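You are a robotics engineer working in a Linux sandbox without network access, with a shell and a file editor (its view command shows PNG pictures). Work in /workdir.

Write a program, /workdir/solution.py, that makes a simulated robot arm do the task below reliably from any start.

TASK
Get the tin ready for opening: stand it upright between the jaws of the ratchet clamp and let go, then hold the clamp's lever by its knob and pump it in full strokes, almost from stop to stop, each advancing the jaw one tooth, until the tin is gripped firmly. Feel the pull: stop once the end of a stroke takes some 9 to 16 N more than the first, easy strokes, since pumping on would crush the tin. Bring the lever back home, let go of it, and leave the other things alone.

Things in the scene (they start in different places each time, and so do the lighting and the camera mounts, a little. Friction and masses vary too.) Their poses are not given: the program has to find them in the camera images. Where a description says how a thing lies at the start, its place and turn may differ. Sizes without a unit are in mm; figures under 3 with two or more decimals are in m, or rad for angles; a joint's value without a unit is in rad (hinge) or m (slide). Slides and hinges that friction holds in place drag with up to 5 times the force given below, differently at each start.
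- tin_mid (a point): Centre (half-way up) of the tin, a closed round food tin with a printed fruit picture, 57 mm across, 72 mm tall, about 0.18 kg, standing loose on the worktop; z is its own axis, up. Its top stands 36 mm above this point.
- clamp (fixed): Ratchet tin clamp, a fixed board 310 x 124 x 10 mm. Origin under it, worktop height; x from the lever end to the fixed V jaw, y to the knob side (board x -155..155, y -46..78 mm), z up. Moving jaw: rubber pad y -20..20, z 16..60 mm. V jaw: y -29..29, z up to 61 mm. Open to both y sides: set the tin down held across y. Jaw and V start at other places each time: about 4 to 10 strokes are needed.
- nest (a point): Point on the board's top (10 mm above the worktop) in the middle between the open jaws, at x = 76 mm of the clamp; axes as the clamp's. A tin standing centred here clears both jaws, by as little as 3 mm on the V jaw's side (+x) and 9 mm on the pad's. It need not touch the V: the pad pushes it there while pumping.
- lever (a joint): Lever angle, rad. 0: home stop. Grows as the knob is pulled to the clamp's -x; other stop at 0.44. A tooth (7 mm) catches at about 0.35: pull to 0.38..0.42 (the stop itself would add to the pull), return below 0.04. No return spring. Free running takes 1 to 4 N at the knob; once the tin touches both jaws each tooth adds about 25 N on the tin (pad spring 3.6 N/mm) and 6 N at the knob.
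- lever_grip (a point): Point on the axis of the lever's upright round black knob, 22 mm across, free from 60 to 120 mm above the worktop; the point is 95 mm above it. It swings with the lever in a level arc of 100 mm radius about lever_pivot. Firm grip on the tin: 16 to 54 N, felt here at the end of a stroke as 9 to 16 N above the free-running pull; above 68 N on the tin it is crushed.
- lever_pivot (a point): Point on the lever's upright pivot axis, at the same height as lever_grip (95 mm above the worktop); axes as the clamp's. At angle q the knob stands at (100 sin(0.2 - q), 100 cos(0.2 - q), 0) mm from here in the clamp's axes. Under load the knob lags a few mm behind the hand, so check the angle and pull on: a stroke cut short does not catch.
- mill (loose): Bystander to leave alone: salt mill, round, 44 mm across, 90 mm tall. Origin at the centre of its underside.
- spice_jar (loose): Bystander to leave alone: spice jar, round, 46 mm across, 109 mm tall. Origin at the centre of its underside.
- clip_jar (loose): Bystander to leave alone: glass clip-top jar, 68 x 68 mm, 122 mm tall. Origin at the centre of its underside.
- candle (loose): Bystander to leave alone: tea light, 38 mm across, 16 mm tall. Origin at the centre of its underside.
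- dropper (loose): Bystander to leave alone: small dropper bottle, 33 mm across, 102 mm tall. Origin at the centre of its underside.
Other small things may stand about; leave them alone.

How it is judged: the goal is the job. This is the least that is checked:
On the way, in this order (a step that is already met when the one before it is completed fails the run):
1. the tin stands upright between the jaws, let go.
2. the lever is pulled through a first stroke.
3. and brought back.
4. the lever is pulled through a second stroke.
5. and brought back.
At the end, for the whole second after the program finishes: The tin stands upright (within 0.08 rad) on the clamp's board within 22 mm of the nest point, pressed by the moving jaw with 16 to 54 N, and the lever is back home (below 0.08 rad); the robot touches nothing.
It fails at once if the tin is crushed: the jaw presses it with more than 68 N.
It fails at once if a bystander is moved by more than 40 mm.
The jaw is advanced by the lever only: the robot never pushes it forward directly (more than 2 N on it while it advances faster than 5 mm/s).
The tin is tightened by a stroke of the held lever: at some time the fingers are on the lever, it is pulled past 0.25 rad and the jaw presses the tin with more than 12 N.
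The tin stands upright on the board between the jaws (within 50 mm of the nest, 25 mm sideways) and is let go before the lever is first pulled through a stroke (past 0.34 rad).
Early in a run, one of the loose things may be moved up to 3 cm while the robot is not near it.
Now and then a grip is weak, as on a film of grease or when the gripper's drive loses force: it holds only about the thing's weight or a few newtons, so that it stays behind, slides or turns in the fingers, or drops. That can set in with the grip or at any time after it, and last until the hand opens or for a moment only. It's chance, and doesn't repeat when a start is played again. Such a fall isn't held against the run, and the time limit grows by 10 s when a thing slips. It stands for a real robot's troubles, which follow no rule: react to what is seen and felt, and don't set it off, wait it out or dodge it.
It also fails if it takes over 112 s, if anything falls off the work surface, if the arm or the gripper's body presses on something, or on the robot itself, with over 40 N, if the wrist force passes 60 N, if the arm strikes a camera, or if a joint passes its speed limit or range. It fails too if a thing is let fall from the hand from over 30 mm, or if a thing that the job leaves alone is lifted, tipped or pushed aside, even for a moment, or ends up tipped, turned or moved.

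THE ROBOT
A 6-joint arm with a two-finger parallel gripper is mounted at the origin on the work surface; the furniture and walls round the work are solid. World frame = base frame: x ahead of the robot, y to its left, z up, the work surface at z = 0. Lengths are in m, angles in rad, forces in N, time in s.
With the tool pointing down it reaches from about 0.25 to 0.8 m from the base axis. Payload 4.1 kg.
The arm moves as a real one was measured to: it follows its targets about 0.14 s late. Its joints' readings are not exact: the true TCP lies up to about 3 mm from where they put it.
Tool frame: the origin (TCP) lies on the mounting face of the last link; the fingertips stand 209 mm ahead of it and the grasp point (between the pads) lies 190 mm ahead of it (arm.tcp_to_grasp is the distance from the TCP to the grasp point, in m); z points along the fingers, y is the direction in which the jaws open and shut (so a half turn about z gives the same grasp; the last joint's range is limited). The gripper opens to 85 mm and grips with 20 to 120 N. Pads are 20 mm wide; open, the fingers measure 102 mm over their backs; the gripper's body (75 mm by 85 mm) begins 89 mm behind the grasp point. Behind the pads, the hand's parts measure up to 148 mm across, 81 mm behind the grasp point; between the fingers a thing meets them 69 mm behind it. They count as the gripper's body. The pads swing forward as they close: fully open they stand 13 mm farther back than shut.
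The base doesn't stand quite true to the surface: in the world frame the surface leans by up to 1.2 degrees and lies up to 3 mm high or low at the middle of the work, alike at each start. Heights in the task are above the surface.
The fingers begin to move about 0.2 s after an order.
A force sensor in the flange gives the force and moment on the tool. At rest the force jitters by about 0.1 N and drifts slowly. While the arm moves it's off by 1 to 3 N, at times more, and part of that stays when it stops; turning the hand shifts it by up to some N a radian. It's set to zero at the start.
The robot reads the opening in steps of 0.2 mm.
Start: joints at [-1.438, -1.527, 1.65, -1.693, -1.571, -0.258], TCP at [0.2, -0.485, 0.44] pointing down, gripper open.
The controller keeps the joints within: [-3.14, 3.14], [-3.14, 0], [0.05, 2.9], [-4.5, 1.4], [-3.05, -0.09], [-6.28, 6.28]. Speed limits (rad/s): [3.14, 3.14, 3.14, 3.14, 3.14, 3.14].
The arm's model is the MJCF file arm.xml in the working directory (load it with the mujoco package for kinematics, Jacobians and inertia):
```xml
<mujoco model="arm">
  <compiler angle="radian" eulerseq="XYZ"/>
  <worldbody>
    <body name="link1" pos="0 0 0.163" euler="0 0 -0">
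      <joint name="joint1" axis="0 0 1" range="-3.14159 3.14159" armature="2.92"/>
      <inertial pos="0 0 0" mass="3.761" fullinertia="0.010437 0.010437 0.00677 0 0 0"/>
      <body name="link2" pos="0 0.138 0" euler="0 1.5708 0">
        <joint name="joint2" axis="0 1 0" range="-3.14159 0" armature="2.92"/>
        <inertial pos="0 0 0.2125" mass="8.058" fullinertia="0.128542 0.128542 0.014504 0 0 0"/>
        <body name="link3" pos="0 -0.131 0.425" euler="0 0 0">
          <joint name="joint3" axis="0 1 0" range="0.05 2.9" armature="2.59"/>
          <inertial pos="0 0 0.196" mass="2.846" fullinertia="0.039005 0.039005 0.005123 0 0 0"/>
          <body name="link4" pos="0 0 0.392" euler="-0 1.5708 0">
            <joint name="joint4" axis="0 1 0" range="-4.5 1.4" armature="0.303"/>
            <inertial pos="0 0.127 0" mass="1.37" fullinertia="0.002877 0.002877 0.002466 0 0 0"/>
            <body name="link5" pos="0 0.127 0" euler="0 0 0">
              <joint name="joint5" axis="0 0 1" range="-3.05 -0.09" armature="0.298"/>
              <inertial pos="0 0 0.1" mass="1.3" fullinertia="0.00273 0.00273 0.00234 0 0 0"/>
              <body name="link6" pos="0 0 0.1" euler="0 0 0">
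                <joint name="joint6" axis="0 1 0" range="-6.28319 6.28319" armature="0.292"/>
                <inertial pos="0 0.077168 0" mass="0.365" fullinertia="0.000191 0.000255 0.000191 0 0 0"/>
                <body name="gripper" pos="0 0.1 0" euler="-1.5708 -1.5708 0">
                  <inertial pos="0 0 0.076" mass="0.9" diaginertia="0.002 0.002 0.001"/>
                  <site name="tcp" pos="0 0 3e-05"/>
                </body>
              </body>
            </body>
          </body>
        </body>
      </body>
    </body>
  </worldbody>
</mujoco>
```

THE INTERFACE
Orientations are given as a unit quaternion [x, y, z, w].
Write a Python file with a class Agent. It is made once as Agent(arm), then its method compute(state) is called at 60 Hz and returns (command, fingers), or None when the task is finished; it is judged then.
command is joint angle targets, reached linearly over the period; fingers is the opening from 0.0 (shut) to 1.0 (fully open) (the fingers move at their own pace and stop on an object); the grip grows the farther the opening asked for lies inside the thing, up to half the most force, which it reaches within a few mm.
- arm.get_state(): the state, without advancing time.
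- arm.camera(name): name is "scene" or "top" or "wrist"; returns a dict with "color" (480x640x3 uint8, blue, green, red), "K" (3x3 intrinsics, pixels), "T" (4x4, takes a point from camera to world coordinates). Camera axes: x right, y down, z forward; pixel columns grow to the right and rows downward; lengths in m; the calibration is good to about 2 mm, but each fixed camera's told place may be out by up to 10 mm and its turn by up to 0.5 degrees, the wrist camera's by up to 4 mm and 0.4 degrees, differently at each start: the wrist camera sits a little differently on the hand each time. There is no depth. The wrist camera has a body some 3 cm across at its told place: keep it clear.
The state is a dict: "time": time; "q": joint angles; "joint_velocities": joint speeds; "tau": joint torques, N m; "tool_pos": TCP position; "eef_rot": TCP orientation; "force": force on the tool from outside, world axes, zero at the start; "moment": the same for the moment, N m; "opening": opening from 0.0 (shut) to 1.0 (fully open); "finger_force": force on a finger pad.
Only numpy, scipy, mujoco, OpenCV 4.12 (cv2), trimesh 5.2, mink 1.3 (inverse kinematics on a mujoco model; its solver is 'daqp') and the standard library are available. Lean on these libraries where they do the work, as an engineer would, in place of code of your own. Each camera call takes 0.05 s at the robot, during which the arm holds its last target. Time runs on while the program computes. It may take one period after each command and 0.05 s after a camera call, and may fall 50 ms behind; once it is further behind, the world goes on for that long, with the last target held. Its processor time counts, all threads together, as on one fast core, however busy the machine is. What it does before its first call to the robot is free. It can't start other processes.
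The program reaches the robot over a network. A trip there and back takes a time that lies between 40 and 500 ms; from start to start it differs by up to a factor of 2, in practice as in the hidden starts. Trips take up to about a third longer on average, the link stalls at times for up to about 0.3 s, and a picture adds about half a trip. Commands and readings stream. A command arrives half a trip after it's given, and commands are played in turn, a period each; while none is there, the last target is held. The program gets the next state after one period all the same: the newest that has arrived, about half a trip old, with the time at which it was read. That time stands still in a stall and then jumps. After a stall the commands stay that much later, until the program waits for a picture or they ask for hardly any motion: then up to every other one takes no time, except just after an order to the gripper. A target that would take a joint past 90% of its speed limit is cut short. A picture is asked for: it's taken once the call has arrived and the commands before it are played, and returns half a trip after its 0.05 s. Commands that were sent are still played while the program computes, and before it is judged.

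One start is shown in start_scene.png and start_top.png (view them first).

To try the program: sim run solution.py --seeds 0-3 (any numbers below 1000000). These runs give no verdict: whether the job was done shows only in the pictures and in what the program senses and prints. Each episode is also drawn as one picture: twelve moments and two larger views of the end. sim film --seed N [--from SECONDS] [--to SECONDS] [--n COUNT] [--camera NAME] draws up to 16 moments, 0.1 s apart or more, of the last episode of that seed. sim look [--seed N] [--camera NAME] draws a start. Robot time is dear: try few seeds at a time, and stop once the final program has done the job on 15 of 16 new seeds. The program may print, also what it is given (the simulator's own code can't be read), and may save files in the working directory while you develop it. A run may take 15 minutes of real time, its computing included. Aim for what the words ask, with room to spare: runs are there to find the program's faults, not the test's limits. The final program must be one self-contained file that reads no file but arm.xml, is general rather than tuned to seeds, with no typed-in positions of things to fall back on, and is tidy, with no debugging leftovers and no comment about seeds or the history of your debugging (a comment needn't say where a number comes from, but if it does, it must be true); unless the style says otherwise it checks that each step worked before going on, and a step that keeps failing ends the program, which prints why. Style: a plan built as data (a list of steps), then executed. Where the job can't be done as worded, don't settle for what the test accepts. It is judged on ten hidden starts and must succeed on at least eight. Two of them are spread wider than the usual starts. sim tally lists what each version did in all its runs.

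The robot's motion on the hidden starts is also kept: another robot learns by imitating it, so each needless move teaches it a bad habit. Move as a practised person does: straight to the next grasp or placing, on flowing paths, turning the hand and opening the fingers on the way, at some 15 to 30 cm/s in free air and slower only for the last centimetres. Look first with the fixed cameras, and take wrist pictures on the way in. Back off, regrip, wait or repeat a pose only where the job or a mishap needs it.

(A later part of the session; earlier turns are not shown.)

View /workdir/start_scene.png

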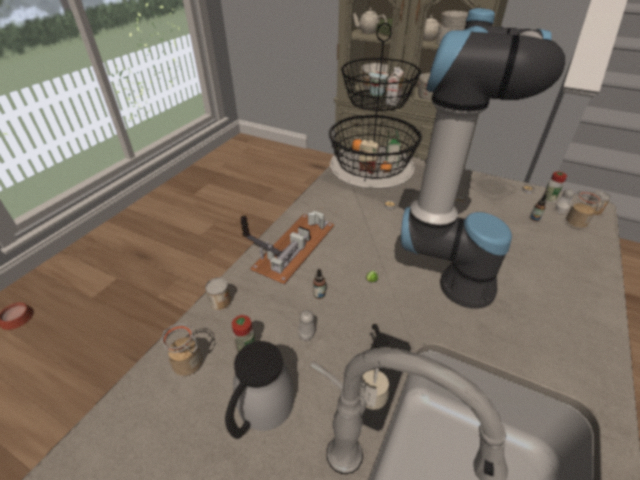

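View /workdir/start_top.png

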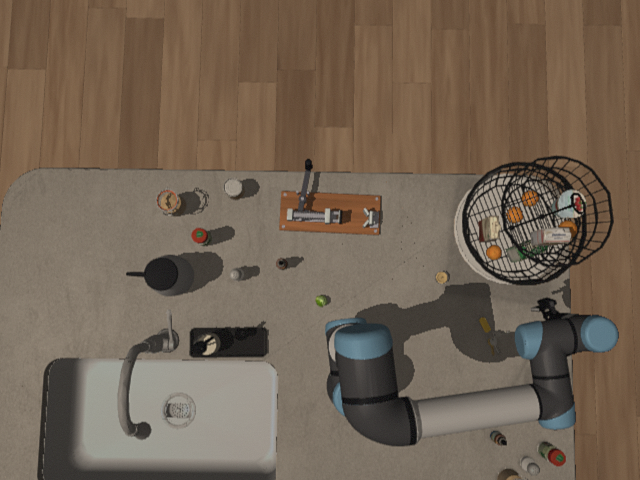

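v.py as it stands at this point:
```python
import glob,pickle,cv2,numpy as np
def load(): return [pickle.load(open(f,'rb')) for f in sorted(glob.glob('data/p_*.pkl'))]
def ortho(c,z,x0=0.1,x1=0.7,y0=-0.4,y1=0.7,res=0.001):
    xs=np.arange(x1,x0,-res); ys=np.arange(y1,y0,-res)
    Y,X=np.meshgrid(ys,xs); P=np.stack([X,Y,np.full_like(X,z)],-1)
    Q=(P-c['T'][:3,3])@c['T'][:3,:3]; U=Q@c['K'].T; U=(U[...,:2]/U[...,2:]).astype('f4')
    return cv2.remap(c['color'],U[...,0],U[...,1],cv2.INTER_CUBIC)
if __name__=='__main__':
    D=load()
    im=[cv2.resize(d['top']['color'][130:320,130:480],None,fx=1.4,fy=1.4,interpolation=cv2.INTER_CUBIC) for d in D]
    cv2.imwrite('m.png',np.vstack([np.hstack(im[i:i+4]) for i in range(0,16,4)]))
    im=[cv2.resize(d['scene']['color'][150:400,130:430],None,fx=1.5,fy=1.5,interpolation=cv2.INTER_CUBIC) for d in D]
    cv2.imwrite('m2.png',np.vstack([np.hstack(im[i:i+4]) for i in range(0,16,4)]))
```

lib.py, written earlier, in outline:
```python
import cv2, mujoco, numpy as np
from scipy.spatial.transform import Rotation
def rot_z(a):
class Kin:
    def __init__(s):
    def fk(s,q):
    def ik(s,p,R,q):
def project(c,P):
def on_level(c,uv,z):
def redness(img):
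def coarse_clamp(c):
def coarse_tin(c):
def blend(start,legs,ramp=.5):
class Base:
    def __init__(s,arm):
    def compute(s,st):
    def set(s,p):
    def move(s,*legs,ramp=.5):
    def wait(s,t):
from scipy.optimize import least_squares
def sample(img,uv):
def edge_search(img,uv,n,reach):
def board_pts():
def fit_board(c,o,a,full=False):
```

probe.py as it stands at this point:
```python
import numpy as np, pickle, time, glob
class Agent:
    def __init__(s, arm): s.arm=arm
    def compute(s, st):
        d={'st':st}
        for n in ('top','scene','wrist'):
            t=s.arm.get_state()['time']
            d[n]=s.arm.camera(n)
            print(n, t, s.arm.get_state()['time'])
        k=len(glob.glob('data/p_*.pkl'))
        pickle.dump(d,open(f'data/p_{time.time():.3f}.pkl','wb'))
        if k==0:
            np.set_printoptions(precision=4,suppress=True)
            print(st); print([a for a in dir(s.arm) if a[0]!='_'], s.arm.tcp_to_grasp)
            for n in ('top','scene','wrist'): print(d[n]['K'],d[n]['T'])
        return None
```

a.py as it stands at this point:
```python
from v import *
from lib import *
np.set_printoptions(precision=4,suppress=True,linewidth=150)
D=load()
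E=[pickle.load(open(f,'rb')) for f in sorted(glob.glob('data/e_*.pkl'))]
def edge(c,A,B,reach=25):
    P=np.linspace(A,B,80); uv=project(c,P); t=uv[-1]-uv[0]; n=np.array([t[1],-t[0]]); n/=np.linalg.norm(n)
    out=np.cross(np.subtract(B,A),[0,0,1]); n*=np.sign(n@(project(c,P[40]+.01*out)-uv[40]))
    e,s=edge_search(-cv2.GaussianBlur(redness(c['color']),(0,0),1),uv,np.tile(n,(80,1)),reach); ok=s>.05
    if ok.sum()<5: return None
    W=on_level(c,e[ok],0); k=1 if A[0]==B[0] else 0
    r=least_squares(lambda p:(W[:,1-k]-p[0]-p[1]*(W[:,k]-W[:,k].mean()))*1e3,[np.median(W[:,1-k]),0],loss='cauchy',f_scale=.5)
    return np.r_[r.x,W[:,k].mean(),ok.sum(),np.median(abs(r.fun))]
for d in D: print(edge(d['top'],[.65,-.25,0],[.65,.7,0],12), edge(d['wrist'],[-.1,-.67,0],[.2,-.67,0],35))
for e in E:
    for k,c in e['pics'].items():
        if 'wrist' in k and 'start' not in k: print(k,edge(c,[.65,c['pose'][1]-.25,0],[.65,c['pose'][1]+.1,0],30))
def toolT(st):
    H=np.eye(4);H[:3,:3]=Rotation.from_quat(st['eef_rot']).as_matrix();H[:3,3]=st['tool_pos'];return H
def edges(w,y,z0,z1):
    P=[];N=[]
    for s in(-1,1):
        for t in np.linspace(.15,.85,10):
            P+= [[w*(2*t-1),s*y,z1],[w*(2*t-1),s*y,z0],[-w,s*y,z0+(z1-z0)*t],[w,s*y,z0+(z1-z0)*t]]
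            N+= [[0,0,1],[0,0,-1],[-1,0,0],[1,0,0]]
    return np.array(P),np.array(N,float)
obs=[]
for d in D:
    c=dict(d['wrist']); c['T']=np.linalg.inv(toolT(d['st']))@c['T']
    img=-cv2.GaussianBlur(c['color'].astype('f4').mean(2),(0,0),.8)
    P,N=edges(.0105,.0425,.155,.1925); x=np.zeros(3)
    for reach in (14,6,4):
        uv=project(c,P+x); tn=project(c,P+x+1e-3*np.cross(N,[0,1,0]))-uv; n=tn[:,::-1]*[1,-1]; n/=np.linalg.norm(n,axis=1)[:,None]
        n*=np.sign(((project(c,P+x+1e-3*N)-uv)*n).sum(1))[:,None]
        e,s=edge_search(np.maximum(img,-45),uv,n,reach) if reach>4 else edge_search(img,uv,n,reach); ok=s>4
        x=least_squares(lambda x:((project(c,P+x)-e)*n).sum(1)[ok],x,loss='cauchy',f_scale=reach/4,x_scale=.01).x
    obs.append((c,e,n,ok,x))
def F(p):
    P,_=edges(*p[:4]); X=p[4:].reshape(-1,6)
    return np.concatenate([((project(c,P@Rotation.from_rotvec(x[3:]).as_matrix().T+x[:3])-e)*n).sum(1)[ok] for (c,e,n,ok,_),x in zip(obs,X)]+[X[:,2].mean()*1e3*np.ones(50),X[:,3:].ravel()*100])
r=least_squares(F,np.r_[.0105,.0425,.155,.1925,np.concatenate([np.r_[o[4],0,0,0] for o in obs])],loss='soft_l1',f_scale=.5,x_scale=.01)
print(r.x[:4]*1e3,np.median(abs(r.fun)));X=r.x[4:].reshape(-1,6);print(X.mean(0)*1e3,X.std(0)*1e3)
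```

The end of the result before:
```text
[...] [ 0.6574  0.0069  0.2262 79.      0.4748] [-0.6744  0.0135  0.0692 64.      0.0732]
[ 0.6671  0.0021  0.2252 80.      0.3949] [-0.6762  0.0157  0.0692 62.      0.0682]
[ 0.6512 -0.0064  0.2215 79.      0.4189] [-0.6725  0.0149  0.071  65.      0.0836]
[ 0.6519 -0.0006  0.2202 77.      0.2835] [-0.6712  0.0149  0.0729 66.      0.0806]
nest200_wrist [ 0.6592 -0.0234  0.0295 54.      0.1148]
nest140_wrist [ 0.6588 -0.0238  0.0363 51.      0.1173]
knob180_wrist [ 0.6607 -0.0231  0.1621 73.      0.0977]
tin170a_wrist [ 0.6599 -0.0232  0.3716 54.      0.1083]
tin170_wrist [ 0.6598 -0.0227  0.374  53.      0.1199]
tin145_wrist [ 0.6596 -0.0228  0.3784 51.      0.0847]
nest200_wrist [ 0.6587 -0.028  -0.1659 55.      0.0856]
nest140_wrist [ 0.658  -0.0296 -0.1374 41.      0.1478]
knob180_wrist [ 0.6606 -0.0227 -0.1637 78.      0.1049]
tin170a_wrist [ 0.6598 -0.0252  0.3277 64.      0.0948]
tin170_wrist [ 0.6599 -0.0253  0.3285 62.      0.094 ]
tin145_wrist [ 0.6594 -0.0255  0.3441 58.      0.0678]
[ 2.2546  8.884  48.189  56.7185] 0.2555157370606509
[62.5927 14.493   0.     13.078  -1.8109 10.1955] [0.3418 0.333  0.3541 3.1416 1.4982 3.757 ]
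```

```bash
cd /workdir; python3 - <<'E'
s=open('a.py').read()
s=s[:s.index('def edge(')]+s[s.index('def toolT'):]
s=s.replace("X[:,3:].ravel()*100]","X[:,3:].ravel()*100,(p[1]-.0425)*1e4*np.ones(50)]")
open('a2.py','w').write(s)
E
python3 a2.py
cat >> lib.py <<'E'
def level_view(c,ctr,z,half,step):
    n=int(round(half/step)); t=np.arange(-n,n+1)*step
    P=np.stack(np.broadcast_arrays(ctr[0]+t[None],ctr[1]+t[:,None],z),-1)
    return sample(c['color'].astype('f4').mean(2),project(c,P))
def edge_field(img):
    g=np.log(cv2.GaussianBlur(img,(0,0),1.)+10); gx=np.nan_to_num(cv2.Sobel(g,-1,1,0)/8); gy=np.nan_to_num(cv2.Sobel(g,-1,0,1)/8)
    m=gx*gx+gy*gy+.02**2
    return np.dstack([(gx*gx-gy*gy)/m,2*gx*gy/m])
def find_circle(c,ctr,z,radii,search,step=.0006):
    n=int(max(radii)/step)+3; y,x=np.mgrid[-n:n+1,-n:n+1]; r=np.hypot(x,y)+1e-9
    w=sum(np.exp(-.5*(r-q/step)**2) for q in radii); w/=w.sum()
    k=np.dstack([w*(x*x-y*y)/r**2,w*2*x*y/r**2]).astype('f4')
    s=cv2.matchTemplate(edge_field(level_view(c,ctr,z,search+n*step,step)),k,cv2.TM_CCORR)
    v,u=np.unravel_index(s[1:-1,1:-1].argmax(),(len(s)-2,)*2); v+=1;u+=1
    pk=lambda a,b,c:.5*(a-c)/min(a-2*b+c,-1e-9)
    return np.r_[ctr[:2]+(np.array([u+pk(*s[v,u-1:u+2]),v+pk(*s[v-1:v+2,u])])-len(s)//2)*step,z],s[v,u]
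E
cat > a.py <<'E'
from v import *
from lib import *
import time
np.set_printoptions(precision=4,suppress=True,linewidth=150)
E=[pickle.load(open(f,'rb')) for f in sorted(glob.glob('data/e_*.pkl'))]
out=[]
for e in E:
    for k in ('tin170a','tin170','tin145'):
        c=e['pics'][k+'_wrist']; t=time.time(); p,s=find_circle(c,e['t'],.072,[.0285],.06); print(k,p,s,time.time()-t)
        print(np.array([find_circle(c,p,.072,[r],.003)[1] for r in np.arange(.024,.031,.0005)]).round(2))
    out.append(level_view(c,p,.072,.04,.0002))
    c=e['pics']['knob180_wrist']; g=e['o']+rot_z(e['a'])@[-.085,.05,0]
    p,s=find_circle(c,g,.062,[.005,.011],.03,.0005); print(p,s,(p-e['o'])@rot_z(e['a']))
    print(np.array([find_circle(c,p,.062,[r],.002,.0005)[1] for r in np.arange(.003,.014,.0005)]).round(2))
    out.append(level_view(c,p,.062,.04,.0002))
cv2.imwrite('m.png',np.nan_to_num(np.hstack(out)).astype('u1'))
E
python3 a.py
```

View /workdir/m.png

```text
[ 10.7855  42.5    153.1461 193.9501] 0.23828740355614275
[ 0.9562  3.8624  0.     13.078  -1.8109 10.1955] [1.5976 1.5614 1.6975 3.1416 1.4982 3.757 ]
tin170a [0.5636 0.3659 0.072 ] 0.79314935 0.0482325553894043
[0.48 0.61 0.7  0.68 0.67 0.76 0.79 0.78 0.79 0.79 0.74 0.71 0.59 0.46]
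tin170 [0.5636 0.3659 0.072 ] 0.79324603 0.030375957489013672
[0.48 0.61 0.69 0.68 0.67 0.75 0.79 0.78 0.79 0.8  0.74 0.7  0.57 0.49]
tin145 [0.5636 0.366  0.072 ] 0.7945551 0.027298927307128906
[0.47 0.61 0.71 0.7  0.67 0.74 0.78 0.77 0.79 0.8  0.74 0.69 0.57 0.44]
[0.5547 0.1946 0.062 ] 0.6547801 [-0.0643  0.0573  0.062 ]
[0.5  0.73 0.9  0.94 0.89 0.71 0.5  0.46 0.42 0.32 0.29 0.32 0.43 0.52 0.55 0.57 0.58 0.51 0.38 0.29 0.24 0.18]
tin170a [0.5322 0.3577 0.072 ] 0.6902796 0.02828359603881836
[0.38 0.47 0.57 0.57 0.59 0.64 0.66 0.64 0.67 0.69 0.67 0.65 0.55 0.45]
tin170 [0.5322 0.3577 0.072 ] 0.6755904 0.02832174301147461
[0.38 0.48 0.57 0.57 0.6  0.63 0.65 0.64 0.67 0.68 0.66 0.64 0.55 0.44]
tin145 [0.5322 0.3579 0.072 ] 0.74236715 0.025864362716674805
[0.35 0.45 0.54 0.56 0.57 0.62 0.66 0.65 0.71 0.74 0.72 0.69 0.58 0.49]
[ 0.5908 -0.0299  0.062 ] 0.70707726 [-0.0834  0.0481  0.062 ]
[0.58 0.77 0.92 0.97 0.95 0.82 0.55 0.39 0.38 0.4  0.38 0.36 0.38 0.48 0.63 0.64 0.64 0.6  0.52 0.37 0.29 0.21]
```

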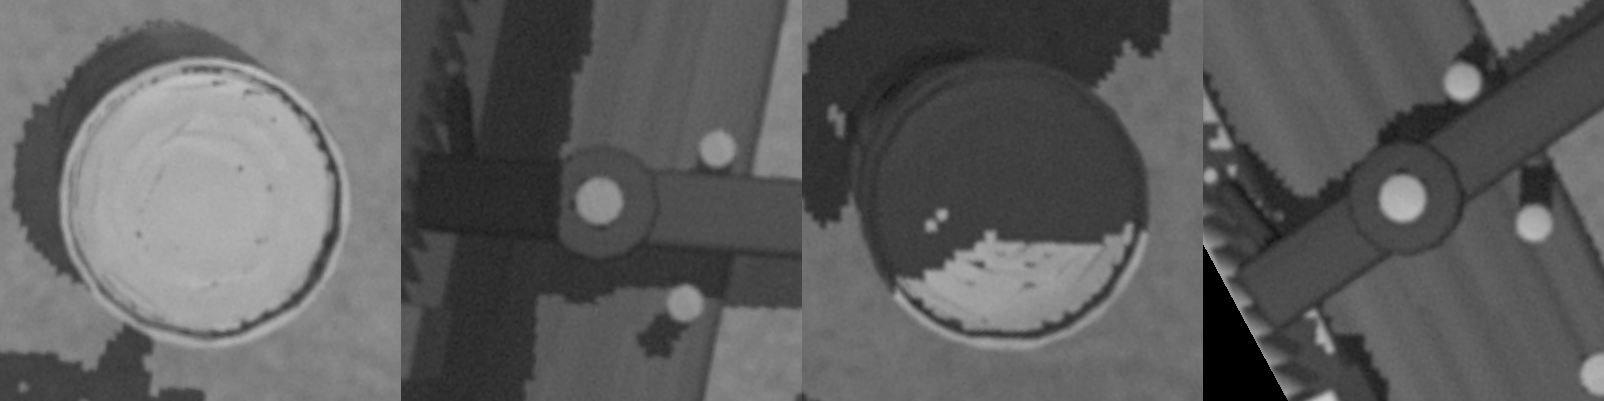

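```bash
cd /workdir; cat > solution.py <<'E'
"""Stand a tin in the ratchet clamp and pump the lever until the tin is gripped firmly.

The job is the list PLAN at the end of the file. Each step is a generator that yields once per
control period and raises StepFailed if its check fails. A hand pose is (x, y, z, yaw, tilt) of
the grasp point: yaw is the heading of the camera's side of the hand, tilt a lean about the jaws' axis.
"""
from collections import Counter, deque, namedtuple

import cv2
import mujoco
import numpy as np
from scipy.optimize import least_squares
from scipy.spatial.transform import Rotation

cv2.setNumThreads(1)

DT = 1 / 60
FAST, NEAR, CREEP = 0.28, 0.12, 0.010        # m/s: free air, close to things, feeling for contact
TURN_RATE = 1.3                              # rad/s

# The hand: full opening, and the pads' inner faces in the tool frame when fully open.
SPAN = 0.085
PAD_HALF_WIDTH, PAD_ROOT, PAD_TIP = 0.0108, 0.1531, 0.1940

TIN_RADIUS, TIN_HEIGHT = 0.0285, 0.072
TIN_GRIP_HEIGHT = 0.046
CLEAR_HEIGHT = 0.135                         # above every loose thing and the knob

# The clamp, in its own frame.
BOARD_X, BOARD_Y, BOARD_TOP = (-0.155, 0.155), (-0.046, 0.078), 0.010
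JAW_TOP = 0.061
SET_DOWN = np.array([0.073, 0.0, BOARD_TOP])  # the nest, shifted to share out the clearance
PIVOT_CAP = np.array([-0.085, 0.050, 0.062])
CAP_RADIUS, HUB_RADIUS, BAR_HALF_WIDTH, BAR_TOP = 0.0045, 0.011, 0.0072, 0.058
LEVER_RADIUS, LEVER_SQUARE = 0.100, 0.2      # the lever lies along the clamp's y at this angle
KNOB_WIDTH, KNOB_GRIP_HEIGHT = 0.022, 0.097
HOME, PULLED = 0.018, 0.395                  # lever angles aimed for
FIRM_PULL = 9.0


class StepFailed(Exception):
    """A step's check failed. `resume` names the step to go on from, if that is worth trying."""

    def __init__(self, why, resume=None):
        super().__init__(why)
        self.resume = resume


# ---------------------------------------------------------------- geometry and motion

def rot_z(angle):
    c, s = np.cos(angle), np.sin(angle)
    return np.array([[c, -s, 0], [s, c, 0], [0, 0, 1.0]])


def heading(angle):
    return rot_z(angle)[:, 0]


def wrap(angle, period=2 * np.pi):
    return (angle + period / 2) % period - period / 2


def transform(rotation, position):
    matrix = np.eye(4)
    matrix[:3, :3], matrix[:3, 3] = rotation, position
    return matrix


def hand_pose(point, yaw, z=None, tilt=0.0):
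    return np.array([point[0], point[1], point[2] if z is None else z, yaw, tilt])


def hand_rotation(pose):
    c, s = np.cos(pose[4]), np.sin(pose[4])
    return rot_z(pose[3]) @ np.array([[c, 0, s], [0, -1, 0], [s, 0, -c]])


class Frame(namedtuple("Frame", "origin yaw")):
    """A level frame."""

    def to_world(self, points):
        return np.asarray(points) @ rot_z(self.yaw).T + self.origin

    def to_local(self, points):
        return (np.asarray(points) - self.origin) @ rot_z(self.yaw)


class Kinematics:
    def __init__(self):
        self.model = mujoco.MjModel.from_xml_path("arm.xml")
        self.data = mujoco.MjData(self.model)

    def forward(self, q):
        self.data.qpos[:] = q
        mujoco.mj_kinematics(self.model, self.data)
        return self.data.site_xpos[0].copy(), self.data.site_xmat[0].reshape(3, 3).copy()

    def inverse(self, position, rotation, q):
        jacobian = np.zeros((6, 6))
        for _ in range(20):
            p, r = self.forward(q)
            error = np.r_[position - p, cv2.Rodrigues(rotation @ r.T)[0].ravel()]
            if np.abs(error).max() < 2e-5:
                return q
            mujoco.mj_comPos(self.model, self.data)
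            mujoco.mj_jacSite(self.model, self.data, jacobian[:3], jacobian[3:], 0)
            q = q + np.linalg.solve(jacobian.T @ jacobian + 1e-6 * np.eye(6), jacobian.T @ error)
        raise StepFailed("a pose is out of reach")


def smooth(times, knots, ramp):
    """One sample per period of the path through the knots, its corners and ends rounded over `ramp` s."""
    n = int(ramp / DT)
    window = np.hanning(n + 2)[1:-1]
    t = np.arange(2 - n, int(times[-1] / DT) + n + 1) * DT
    return np.stack([np.convolve(np.interp(t, times, column), window / window.sum(), "valid")
                     for column in np.transpose(knots)], axis=1)


def flowing_path(start, legs, ramp):
    """Hand poses from `start` along legs of (pose, speed), without stopping in between."""
    knots, times = [start], [0.0]
    for pose, speed in legs:
        step = pose - knots[-1]
        times.append(times[-1] + max(np.linalg.norm(step[:3]) / speed, np.abs(step[3:]).max() / TURN_RATE, DT))
        knots.append(pose)
    return smooth(times, knots, ramp)


# ---------------------------------------------------------------- pictures

class Picture:
    """A camera image with its geometry."""

    def __init__(self, color, intrinsics, pose):
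        self.color, self.intrinsics, self.pose = color, intrinsics, pose
        self.eye = pose[:3, 3]
        self.grey = cv2.cvtColor(color, cv2.COLOR_BGR2GRAY).astype(np.float32)

    def project(self, points):
        rays = (points - self.eye) @ self.pose[:3, :3] @ self.intrinsics.T
        return rays[..., :2] / rays[..., 2:]

    def on_level(self, pixels, z):
        pixels = np.asarray(pixels, float)
        rays = np.insert(pixels, 2, 1, axis=-1) @ (self.pose[:3, :3] @ np.linalg.inv(self.intrinsics)).T
        return self.eye + rays * (z - self.eye[2]) / rays[..., 2:]

    def level_view(self, image, centre, reach, step):
        """`image` resampled on a level square round `centre`: columns along x, rows along y."""
        t = np.arange(-round(reach / step), round(reach / step) + 1) * step
        points = np.stack(np.broadcast_arrays(centre[0] + t[None], centre[1] + t[:, None], centre[2]), -1)
        return sample(image, self.project(points))

    def redness(self):
        """Log of red over green, which shadows leave nearly unchanged."""
        color = cv2.GaussianBlur(self.color, (0, 0), 0.7).astype(np.float32) + 3
        return np.log(color[..., 2] / color[..., 1])


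def sample(image, pixels):
    """Values at a 2-D array of pixel positions; NaN outside the image."""
    return cv2.remap(image, pixels.astype(np.float32), None, cv2.INTER_LINEAR,
                     borderMode=cv2.BORDER_CONSTANT, borderValue=(np.nan,) * 4)


def find_edges(picture, image, points, tangents, outward, reach):
    """Look across a model's outline for the steepest outward fall of `image`, within `reach` pixels.

    Returns the pixels found, the outline's normals in the image, and the size of each fall.
    """
    pixels = picture.project(points)
    normals = (picture.project(points + 1e-3 * tangents) - pixels)[:, ::-1] * [1, -1]
    side = np.sum((picture.project(points + 1e-3 * outward) - pixels) * normals, axis=1)
    normals *= (np.sign(side) / np.linalg.norm(normals, axis=1))[:, None]
    t = np.arange(-reach - 1, reach + 1.1, 0.5)
    profiles = sample(image, pixels[:, None] + t[:, None] * normals[:, None])
    fall = np.nan_to_num(profiles[:, :-4] - profiles[:, 4:])
    best, rows = np.clip(fall.argmax(axis=1), 1, fall.shape[1] - 2), np.arange(len(fall))
    offsets = t[best + 2] + 0.5 * peak_offset(*(fall[rows, best + k] for k in (-1, 0, 1)))
    return pixels + offsets[:, None] * normals, normals, fall[rows, best]


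def peak_offset(before, peak, after):
    return np.clip(0.5 * (before - after) / np.minimum(before - 2 * peak + after, -1e-9), -1, 1)


def edge_directions(grey):
    """Per pixel (cos, sin) of twice the edge normal's angle, of length near 1 on any clear edge."""
    level = np.log(cv2.GaussianBlur(grey, (0, 0), 1.0) + 10)
    gx, gy = (np.nan_to_num(cv2.Sobel(level, -1, *order)) / 8 for order in ((1, 0), (0, 1)))
    return np.dstack([gx * gx - gy * gy, 2 * gx * gy]) / (gx * gx + gy * gy + 0.02 ** 2)[..., None]


def find_circle(picture, guess, radii, reach, step=0.0006):
    """Centre and score (0..1) of level concentric circles at the height of `guess`, within `reach` of it."""
    n = int(max(radii) / step) + 3
    y, x = np.mgrid[-n:n + 1, -n:n + 1]
    r = np.hypot(x, y) + 1e-9
    weight = sum(np.exp(-0.5 * (r - radius / step) ** 2) for radius in radii)
    rings = np.dstack([x * x - y * y, 2 * x * y]) * (weight / weight.sum() / r ** 2)[..., None]
    view = picture.level_view(picture.grey, guess, reach + n * step, step)
    score = cv2.matchTemplate(edge_directions(view), rings.astype(np.float32), cv2.TM_CCORR)
    row, col = np.add(np.unravel_index(score[1:-1, 1:-1].argmax(), (len(score) - 2,) * 2), 1)
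    cell = np.array([col + peak_offset(*score[row, col - 1:col + 2]), row + peak_offset(*score[row - 1:row + 2, col])])
    return guess + np.r_[(cell - len(score) // 2) * step, 0], score[row, col]


def calibrate_wrist(picture):
    """Correction, in the tool frame, to the wrist camera's told pose, from the open pads' black faces.

    `picture` is posed in the tool frame.
    """
    points, outward = [], []
    for y in (-SPAN / 2, SPAN / 2):
        for t in np.linspace(0.15, 0.85, 10):
            x, z = PAD_HALF_WIDTH * (2 * t - 1), PAD_ROOT + (PAD_TIP - PAD_ROOT) * t
            points += [[x, y, PAD_TIP], [x, y, PAD_ROOT], [-PAD_HALF_WIDTH, y, z], [PAD_HALF_WIDTH, y, z]]
            outward += [[0, 0, 1], [0, 0, -1], [-1, 0, 0], [1, 0, 0]]
    points, outward = np.array(points), np.array(outward, float)
    darkness = -cv2.GaussianBlur(picture.grey, (0, 0), 0.8)

    def seen(x):
        return points @ cv2.Rodrigues(x[3:])[0].T + x[:3]

    x = np.zeros(6)
    for reach, floor in ((16, -45), (6, -45), (4, -255)):
        edges, normals, fall = find_edges(picture, np.maximum(darkness, floor), seen(x),
                                          np.cross(outward, [0, 1, 0]), outward, reach)

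        def misfit(x):
            return np.r_[np.sum((picture.project(seen(x)) - edges) * normals, axis=1)[fall > 4], x[3:] * 20 * reach]

        fit = least_squares(misfit, x, loss="soft_l1", f_scale=reach / 8, x_scale=0.01, max_nfev=15)
        x = fit.x
    if np.sum(np.abs(fit.fun) < 1) < 40:
        raise StepFailed("the pads are not seen in the wrist picture")
    return np.linalg.inv(transform(cv2.Rodrigues(x[3:])[0], x[:3]))


def worktop_patch(picture):
    """Mask of the pixels that show the level ahead of the robot within the arm's reach."""
    angles = np.linspace(-1.2, 1.2, 25)
    outline = [heading(a) * 0.25 for a in angles] + [heading(a) * 0.82 for a in angles[::-1]]
    mask = np.zeros(picture.grey.shape, np.uint8)
    return cv2.fillPoly(mask, [picture.project(np.array(outline)).round().astype(np.int32)], 1) > 0


def worktop_color(picture):
    colors = picture.color[worktop_patch(picture)][::7].astype(np.float32) + 3
    red = np.log(colors[:, 2] / colors[:, 1])
    return np.median(colors[np.abs(red - np.percentile(red, 25)) < 0.04], axis=0)


def find_board(picture):
    """The clamp's frame from the top camera: the orange rectangle of the board's size."""
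    plain = worktop_color(picture)
    orange = (picture.redness() > np.log(plain[2] / plain[1]) + 0.26).astype(np.uint8)
    size = np.array([np.ptp(BOARD_X), np.ptp(BOARD_Y)])
    for outline in cv2.findContours(orange, cv2.RETR_EXTERNAL, cv2.CHAIN_APPROX_NONE)[0]:
        if len(outline) < 100:
            continue
        points = picture.on_level(outline[:, 0], BOARD_TOP)[:, :2]
        centre, sides, degrees = cv2.minAreaRect(points.astype(np.float32))
        if np.abs(np.sort(sides)[::-1] - size).max() > 0.025:
            continue
        yaw = np.radians(degrees + 90 * (sides[0] < sides[1]))
        frames = [Frame(np.r_[centre, 0] - rot_z(a) @ [0, np.mean(BOARD_Y), 0], wrap(a)) for a in (yaw, yaw + np.pi)]
        rack = np.linspace([-0.13, 0, 0.04], [-0.02, 0, 0.04], 20)
        frame = min(frames, key=lambda f: sample(orange, picture.project(f.to_world(rack))[None]).sum())
        fitted = fit_board(picture, frame, (4, 2))
        return Frame(np.r_[picture.on_level(picture.project(fitted.origin), 0)], fitted.yaw)
    raise StepFailed("the clamp's board is not seen")


def fit_board(picture, frame, reaches):
    """Refine the clamp's frame on the board's orange outline."""
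    points = [[x, y, 0] for y in BOARD_Y for x in np.linspace(-0.145, 0.145, 50)]
    points += [[x, y, 0] for x in BOARD_X for y in np.linspace(-0.038, 0.070, 25)]
    points = np.array(points)
    outward = np.repeat([[0, -1, 0], [0, 1, 0], [-1, 0, 0], [1.0, 0, 0]], [50, 50, 25, 25], axis=0)
    side_seen = np.sum((frame.to_local(picture.eye) - points) * outward, axis=1) > 0
    points[:, 2] = np.where(side_seen, 0.001, BOARD_TOP - 0.001)
    redness = picture.redness()
    x = np.r_[frame.origin, frame.yaw]
    for reach in reaches:
        turned = outward @ rot_z(x[3]).T
        edges, normals, fall = find_edges(picture, redness, Frame(x[:3], x[3]).to_world(points),
                                          np.cross(turned, [0, 0, 1]), turned, reach)
        inside, outside = sample(redness, np.stack([edges - 2 * normals, edges + 2 * normals]))
        good = (fall > 0.08) & (inside > 0.3) & (inside - outside > 0.12)

        def misfit(x):
            pixels = picture.project(Frame(x[:3], x[3]).to_world(points))
            return np.r_[np.sum((pixels - edges) * normals, axis=1)[good], (x[2] - frame.origin[2]) * 20 * reach]

        fit = least_squares(misfit, x, loss="cauchy", f_scale=reach / 6, x_scale=0.01, max_nfev=15)
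        x = fit.x
    good[good] = np.abs(fit.fun[:-1]) < 1.5
    if min(good[:50].sum(), good[50:100].sum(), good[100:].sum()) < 6:
        raise StepFailed("the board's outline does not fit")
    return Frame(x[:3], x[3])


def find_lid(picture, clamp):
    """The centre of the tin's lid from the top camera: a disc brighter than the worktop all round it."""
    level = np.log(picture.color.min(axis=2) + np.float32(3)) - np.log(worktop_color(picture).min())
    radius = picture.intrinsics[0, 0] * TIN_RADIUS / (picture.eye[2] - TIN_HEIGHT)
    r = np.hypot(*np.mgrid[-16:17, -16:17])
    disc, ring = r < radius - 1, (r > radius + 1.5) & (r < radius + 5)
    score = (cv2.filter2D(np.clip(level, -0.15, 0.15), -1, disc / disc.sum())
             - 2 * cv2.filter2D(np.clip(level, 0, 0.15), -1, ring / ring.sum()))
    score[~worktop_patch(picture)] = -1
    row, col = np.unravel_index(score.argmax(), score.shape)
    if score[row, col] < 0.03:
        raise StepFailed("the tin is not seen")
    return picture.on_level([col, row], TIN_HEIGHT)


def choose_grasp_yaw(picture, lid, wanted):
    """The heading nearest `wanted` that keeps the open fingers off whatever stands round the tin."""
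    reach, step = 0.10, 0.003
    view = picture.level_view(picture.color.astype(np.float32) + 3, lid, reach, step)
    ratio = np.nan_to_num(np.log(view / worktop_color(picture)))
    level = ratio.mean(axis=2)
    solid = (np.ptp(ratio, axis=2) > 0.3) | (level < -1.0) | (level > 0.1)
    clutter = np.where(solid, 1.0, 0.15 * (level < -0.15))      # the merely darker may be shadow
    y, x = (np.indices(level.shape) - len(level) // 2) * step
    clutter[np.hypot(x, y) < TIN_RADIUS + 0.014] = 0

    def cost(turn):
        across, along, _ = Frame(np.zeros(3), wanted + turn).to_local(np.dstack([x, y, 0 * x])).T
        gap = np.hypot(np.maximum(np.abs(across) - 0.018, 0), np.maximum(np.abs(along) - 0.062, 0)).T
        return np.sum(clutter * np.clip(1 - gap / 0.022, 0, 1)) + 12 * abs(turn)

    return wanted + min(np.radians(np.arange(-90, 91, 5)), key=cost)


def find_lever(picture, cap, home_yaw):
    """The pivot cap's centre and the lever's heading, given guesses of the cap and the heading at home."""
    cap, score = find_circle(picture, cap, (CAP_RADIUS, HUB_RADIUS), 0.014, 0.0005)
    yaws = home_yaw + np.arange(-0.1, 0.55, 0.005)
    along = np.r_[np.linspace(-0.030, -0.014, 12), np.linspace(0.014, 0.070, 40)]
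    level = np.log(cv2.GaussianBlur(picture.color.astype(np.float32), (0, 0), 0.8) + 10)

    def strip(offset):
        local = np.stack(np.broadcast_arrays(along, offset, BAR_TOP - PIVOT_CAP[2]), -1)
        return sample(level, picture.project(np.array([Frame(cap, yaw).to_world(local) for yaw in yaws])))

    contrast = sum(np.linalg.norm(strip(side * (BAR_HALF_WIDTH + 0.0008)) - strip(side * (BAR_HALF_WIDTH - 0.0008)), axis=2)
                   for side in (-1, 1))
    match = np.tanh(np.nan_to_num(contrast) / 0.8).mean(axis=1)
    best = match[1:-1].argmax() + 1
    if score < 0.35 or match[best] < 0.3:
        raise StepFailed("the lever is not seen")
    return cap, yaws[best] + 0.005 * peak_offset(*match[best - 1:best + 2])


# ---------------------------------------------------------------- the robot

class Agent:
    def __init__(self, arm):
        self.arm = arm
        self.kinematics = Kinematics()
        self.state = self.q = self.pose = None
        self.fingers = 1.0
        self.forces = deque(maxlen=6)
        self.wrist_correction = np.eye(4)
        self.program = self.execute(PLAN)

    def compute(self, state):
        self.state = state
        self.forces.append(state["force"])
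        if self.q is None:
            self.q = np.array(state["q"])
            position, rotation = self.kinematics.forward(self.q)
            self.pose = hand_pose(position + rotation[:, 2] * self.arm.tcp_to_grasp,
                                  np.arctan2(rotation[1, 0], rotation[0, 0]))
        try:
            next(self.program)
        except StopIteration:
            return None
        return self.q, self.fingers

    def execute(self, plan):
        names, failures, index = [step.name for step in plan], Counter(), 0
        while index < len(plan):
            step = plan[index]
            try:
                yield from step.action(self)
                index += 1
            except StepFailed as failure:
                failures[step.name] += 1
                if failure.resume is None or failures[step.name] >= step.tries:
                    print(f"Giving up at '{step.name}': {failure}.")
                    return
                print(f"'{step.name}' failed: {failure}; going on from '{failure.resume}'.")
                index = names.index(failure.resume)

    # -- senses

    def force(self):
        return np.mean(self.forces, axis=0)

    def gap(self):
        return self.state["opening"] * SPAN

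    def look(self, camera):
        shot = self.arm.camera(camera)
        pose = shot["T"]
        if camera == "wrist":
            self.seen_from = pose @ np.linalg.inv(self.wrist_mount)
            pose = self.seen_from @ self.wrist_correction @ self.wrist_mount
        return Picture(shot["color"], shot["K"], pose)

    # -- motions

    def command(self, pose):
        rotation = hand_rotation(pose)
        self.q = self.kinematics.inverse(pose[:3] - rotation[:, 2] * self.arm.tcp_to_grasp, rotation, self.q)
        self.pose = pose

    def move(self, *legs, ramp=0.45, until=None):
        """Follow legs of (pose, speed). Stops early, and returns True, once `until()` holds."""
        for pose in flowing_path(self.pose, legs, ramp):
            if until and until():
                return True
            self.command(pose)
            yield
        return False

    def wait(self, seconds):
        for _ in range(round(seconds / DT)):
            yield

    def set_fingers(self, gap, done, timeout=2.0):
        self.fingers = gap / SPAN
        for _ in range(round(timeout / DT)):
            yield
            if done():
                return True
        return False

    def grip(self, width):
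        """Close on a thing of this width; True if it is held."""
        yield from self.set_fingers(width - 0.015, lambda: self.state["finger_force"] > 15 or self.gap() < width - 0.008)
        yield from self.wait(0.1)
        return abs(self.gap() - width) < 0.006

    # -- steps

    def survey(self):
        tool = transform(*self.kinematics.forward(self.q)[::-1])
        top = self.look("top")
        self.clamp = find_board(top)
        self.lid = find_lid(top, self.clamp)
        self.grasp_yaw = choose_grasp_yaw(top, self.lid, self.clamp.yaw)
        shot = self.arm.camera("wrist")
        self.wrist_mount = np.linalg.inv(tool) @ shot["T"]
        self.wrist_correction = calibrate_wrist(Picture(shot["color"], shot["K"], self.wrist_mount))
        yield

    def reach_tin(self):
        over = hand_pose(self.lid, self.grasp_yaw, CLEAR_HEIGHT + 0.02)
        inside = self.pose + 0.35 * (over - self.pose)
        inside[:2] *= 0.30 / np.hypot(*inside[:2])
        yield from self.move((inside, FAST), (over, FAST), ramp=0.6)
        lid, score = find_circle(self.look("wrist"), self.lid, (TIN_RADIUS,), 0.065)
        print("lid", lid, score, lid - self.lid)
        if score < 0.35:
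            raise StepFailed("the tin is not under the hand")
        self.lid = lid

    def grasp_tin(self):
        z = self.lid[2] - TIN_HEIGHT + TIN_GRIP_HEIGHT
        yield from self.move((hand_pose(self.lid, self.grasp_yaw, self.lid[2] + 0.04), 0.2),
                             (hand_pose(self.lid, self.grasp_yaw, z), NEAR), ramp=0.35)
        if not (yield from self.grip(2 * TIN_RADIUS)):
            raise StepFailed("the fingers closed on no tin")

    def carry_tin(self):
        high = CLEAR_HEIGHT + TIN_GRIP_HEIGHT
        spot = self.clamp.to_world(SET_DOWN)
        over = hand_pose(spot, self.clamp.yaw, JAW_TOP + 0.02 + TIN_GRIP_HEIGHT)
        up = hand_pose(self.pose, self.pose[3], high)
        before = hand_pose(over + (up - over) * 0.10 / np.linalg.norm((up - over)[:2]), self.clamp.yaw, high)
        yield from self.move((up, 0.22), (before, FAST), (over, 0.22))
        picture = self.look("wrist")
        self.coarse = self.clamp
        self.clamp = fit_board(picture, self.clamp, (45, 12, 4))
        hand = self.seen_from[:3, 3] + self.seen_from[:3, 2] * self.arm.tcp_to_grasp
        lid, score = find_circle(picture, hand + [0, 0, TIN_HEIGHT - TIN_GRIP_HEIGHT], (TIN_RADIUS,), 0.012, 0.0004)
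        self.foot = lid - [0, 0, TIN_HEIGHT] - hand
        print("held", Frame(0, self.pose[3]).to_local(self.foot), score, self.clamp, self.coarse)

    def stand_tin(self):
        down = hand_pose(self.clamp.to_world(SET_DOWN) - self.foot, self.clamp.yaw)
        yield from self.move((hand_pose(down, down[3], self.pose[2] - 0.015), NEAR),
                             (hand_pose(down, down[3], down[2] + 0.005), NEAR), ramp=0.35)
        yield from self.wait(0.3)
        free = self.force()[2]
        touched = yield from self.move((hand_pose(down, down[3], down[2] - 0.006), 0.006), ramp=0.1,
                                       until=lambda: self.force()[2] - free > 3)
        print("touched", touched, self.pose[2] - down[2])
        yield from self.wait(0.4)
        yield from self.set_fingers(SPAN, lambda: self.gap() > 0.07)
        lid, score = find_circle(self.look("wrist"), self.clamp.to_world(SET_DOWN + [0, 0, TIN_HEIGHT]), (TIN_RADIUS,), 0.012, 0.0004)
        print("stood", self.clamp.to_local(lid), score)

    def knob_pose(self, angle, z=KNOB_GRIP_HEIGHT):
        yaw = self.home_yaw + angle
        return hand_pose(self.cap + LEVER_RADIUS * heading(yaw), yaw - np.pi, self.cap[2] - PIVOT_CAP[2] + z)

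    def lever_angle(self):
        cap, yaw = find_lever(self.look("wrist"), self.cap, self.home_yaw)
        return cap, yaw - self.home_yaw

    def reach_knob(self):
        self.cap = self.clamp.to_world(PIVOT_CAP)
        self.home_yaw = self.clamp.yaw + np.pi / 2 - LEVER_SQUARE
        yield from self.move((hand_pose(self.pose, self.pose[3], 0.135), 0.2), (self.knob_pose(0, 0.16), FAST))
        cap, angle = self.lever_angle()
        print("lever", self.clamp.to_local(cap), angle)
        self.cap, self.home_yaw = cap, self.home_yaw + angle

    def grasp_knob(self):
        self.fingers = 0.05 / SPAN
        yield from self.move((self.knob_pose(HOME), NEAR), ramp=0.35)
        if not (yield from self.grip(KNOB_WIDTH)):
            raise StepFailed("the fingers closed on no knob")
        self.angle = HOME

    def swing(self, angle, rate=0.8):
        for (a,) in smooth([0, abs(angle - self.angle) / rate + DT], [[self.angle], [angle]], 0.3):
            self.command(self.knob_pose(a))
            self.angle = a
            yield

    def pump(self):
        def probe(name):
            yield from self.wait(0.15)
            cap, angle = self.lever_angle()
            yield from self.wait(0.1)
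            f = Frame(0, self.home_yaw + self.angle).to_local(self.force())
            print(name, round(self.angle, 3), round(angle, 4), f, Frame(0, self.home_yaw).to_local(cap - self.cap) * 1e3, self.gap())
            return angle, -f[1]
        yield from probe("grip")
        first, target = None, 0.39
        for stroke in range(12):
            yield from self.swing(target)
            angle, pull = yield from probe("pull")
            for _ in range(2):
                if angle < 0.383:
                    yield from self.swing(self.angle + PULLED - angle)
                    angle, pull = yield from probe("more")
            first = first or pull
            yield from self.swing(HOME)
            yield from probe("home")
            if pull - first > 8:
                break

    def let_go(self):
        yield from self.set_fingers(0.05, lambda: self.gap() > 0.035)
        yield from self.move((hand_pose(self.pose, self.pose[3], 0.17), 0.2))


Step = namedtuple("Step", "name action tries")
PLAN = [
    Step("survey", Agent.survey, 3),
    Step("reach tin", Agent.reach_tin, 3),
    Step("grasp tin", Agent.grasp_tin, 3),
    Step("carry tin", Agent.carry_tin, 3),
    Step("stand tin", Agent.stand_tin, 3),
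    Step("reach knob", Agent.reach_knob, 3),
    Step("grasp knob", Agent.grasp_knob, 3),
    Step("pump", Agent.pump, 3),
    Step("let go", Agent.let_go, 3),
]
E
cat > hook.py <<'E'

import pickle,time,traceback
np.set_printoptions(precision=4,suppress=True,linewidth=150)
class _Arm:
    def __init__(s,arm,o): s.a=arm; s.o=o; s.tcp_to_grasp=arm.tcp_to_grasp
    def get_state(s): return s.a.get_state()
    def camera(s,n):
        r=s.a.camera(n); s.o.shots.append(dict(r,name=n,i=len(s.o.log),pose=s.o.pose)); return r
_A=Agent
class Agent(_A):
    def __init__(s,arm):
        s.shots=[];s.log=[]; super().__init__(_Arm(arm,s)); s.program=s.chain(s.program)
    def chain(s,p):
        yield from p
        s.tend=s.state['time']
        if INSPECT:
            s.fingers=1.
            yield from s.move((hand_pose(s.clamp.to_world([.0,0,.17]),s.clamp.yaw),.3))
            yield from s.wait(.2); s.look('wrist')
    def compute(s,st):
        try: r=super().compute(st)
        except Exception: traceback.print_exc(); print(traceback.format_exc()); r=None
        R=Rotation.from_quat(st['eef_rot']).as_matrix()
        s.log.append(np.r_[st['time'],s.pose,st['tool_pos']+R[:,2]*s.arm.tcp_to_grasp,np.arctan2(R[1,0],R[0,0]),st['force'],st['moment'],st['opening']*85,st['finger_force'],s.fingers*85])
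        if r is None:
            n=f'data/r_{time.time():.2f}.pkl'; print(n)
            keep={k:(tuple(v) if isinstance(v,tuple) else v) for k,v in s.__dict__.items() if isinstance(v,(tuple,np.ndarray,float,int,list))}
            pickle.dump(keep,open(n,'wb'))
        return r
E
cat > mk.sh <<'E'
(cat solution.py; echo "INSPECT=${1:-1}"; cat hook.py) > dev.py
E
cat > a.py <<'E'
from v import *
from solution import *
import time
np.set_printoptions(precision=4,suppress=True,linewidth=150)
out=[]
for d in load():
    P=lambda c:Picture(c['color'],c['K'],c['T']); top=P(d['top']); t=time.time()
    cl=find_board(top); lid=find_lid(top,cl); y=choose_grasp_yaw(top,lid,cl.yaw); t1=time.time()
    st=d['st']; H=transform(Rotation.from_quat(st['eef_rot']).as_matrix(),st['tool_pos']); c=d['wrist']
    C=calibrate_wrist(Picture(c['color'],c['K'],np.linalg.inv(H)@c['T']))
    print(cl.origin,round(cl.yaw,3),lid,round(y-cl.yaw,2),C[:3,3]*1e3,cv2.Rodrigues(C[:3,:3])[0].ravel()*1e3,round(t1-t,2),round(time.time()-t1,2))
    im=cv2.resize(top.color,None,fx=2,fy=2,interpolation=cv2.INTER_CUBIC)
    u=lambda p:np.round(top.project(p)*2+.5).astype('i4')
    cv2.polylines(im,[u(Frame(lid,y).to_world([[.015,.06,0],[-.015,.06,0],[-.015,-.06,0],[.015,-.06,0]]))],True,(0,255,0))
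    cv2.circle(im,u(cl.to_world(SET_DOWN)),3,(255,0,0)); out.append(im[280:600,280:800])
cv2.imwrite('m.png',np.vstack([np.hstack(out[i:i+4]) for i in range(0,16,4)]))
E
python3 a.py
```

View /workdir/m.png

```text
[0.5113 0.1215 0.    ] -1.387 [0.527  0.3881 0.072 ] 0.0 [ 0.0546 -2.471   0.7754] [-18.5541   2.7711 -18.7685] 0.21 0.06
[ 0.5107 -0.0793  0.    ] -2.07 [0.5339 0.3723 0.072 ] 0.44 [ 0.7597 -5.2706  1.5684] [-14.288    0.5753  -7.0017] 0.18 0.05
[ 0.5527 -0.0479  0.    ] -1.694 [0.5237 0.4323 0.072 ] -0.87 [ 1.4918 -3.558  -0.6426] [ -7.3104   0.2593 -13.3106] 0.18 0.05
[0.4982 0.0115 0.    ] -1.421 [0.3945 0.3958 0.072 ] 0.0 [-1.7591 -4.5272  1.4915] [-15.9497   2.0412 -11.5319] 0.17 0.05
[0.4923 0.0304 0.    ] -1.937 [0.5059 0.2977 0.072 ] 0.0 [-4.116  -4.4421 -1.7962] [-10.4364  -0.1104 -12.5241] 0.18 0.07
[ 0.4068 -0.0898  0.    ] -1.651 [0.4369 0.4094 0.072 ] 0.0 [-2.544  -4.8608 -2.4974] [-16.5763   3.8736 -16.9346] 0.21 0.07
[ 0.4615 -0.05    0.    ] -1.342 [0.4303 0.2447 0.072 ] 0.0 [-1.5726 -5.4772  2.6822] [-15.1123   2.7238  -9.9782] 0.19 0.07
[ 0.5167 -0.0616  0.    ] -2.042 [0.4267 0.2579 0.072 ] 0.0 [-1.2144 -3.0963  0.7987] [-13.6565   1.7616 -11.0702] 0.17 0.06
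[0.4664 0.0959 0.    ] -1.407 [0.3985 0.415  0.072 ] 0.0 [-0.482  -2.0485  0.5546] [ -9.5672   1.1427 -14.2998] 0.19 0.05
[ 0.4612 -0.1133  0.    ] -1.461 [0.4854 0.3616 0.072 ] -0.44 [-1.1236 -4.9281  0.649 ] [-9.753  -1.9313 -8.3081] 0.19 0.07
[ 0.5145 -0.0795  0.    ] -1.762 [0.481  0.3506 0.072 ] 0.0 [ 0.4798 -2.8709 -2.3179] [-20.0152   3.8793 -15.6337] 0.21 0.05
[ 0.4667 -0.0559  0.    ] -2.131 [0.3952 0.2445 0.072 ] 0.0 [ 1.5593 -3.3287 -1.6313] [-2.7117  1.4713 -8.0183] 0.18 0.05
[0.5205 0.0579 0.    ] -1.597 [0.5784 0.2792 0.072 ] 0.7 [-2.7551 -4.5655  2.4665] [-18.3659   1.4841 -17.0388] 0.18 0.07
[0.5238 0.1058 0.    ] -1.202 [0.6052 0.3782 0.072 ] 1.13 [-1.1922 -4.8562  1.5029] [-6.8186 -0.8486 -8.8393] 0.2 0.06
[ 0.4259 -0.1285  0.    ] -1.311 [0.4361 0.2814 0.072 ] 0.0 [-0.0269 -5.4395  0.4277] [-16.3047   2.1245 -12.319 ] 0.21 0.06
[ 0.4993 -0.0208  0.    ] -1.677 [0.5569 0.3403 0.072 ] 0.0 [-2.9834 -2.5714  2.3398] [-24.4819   8.8775 -25.3703] 0.2 0.08
```

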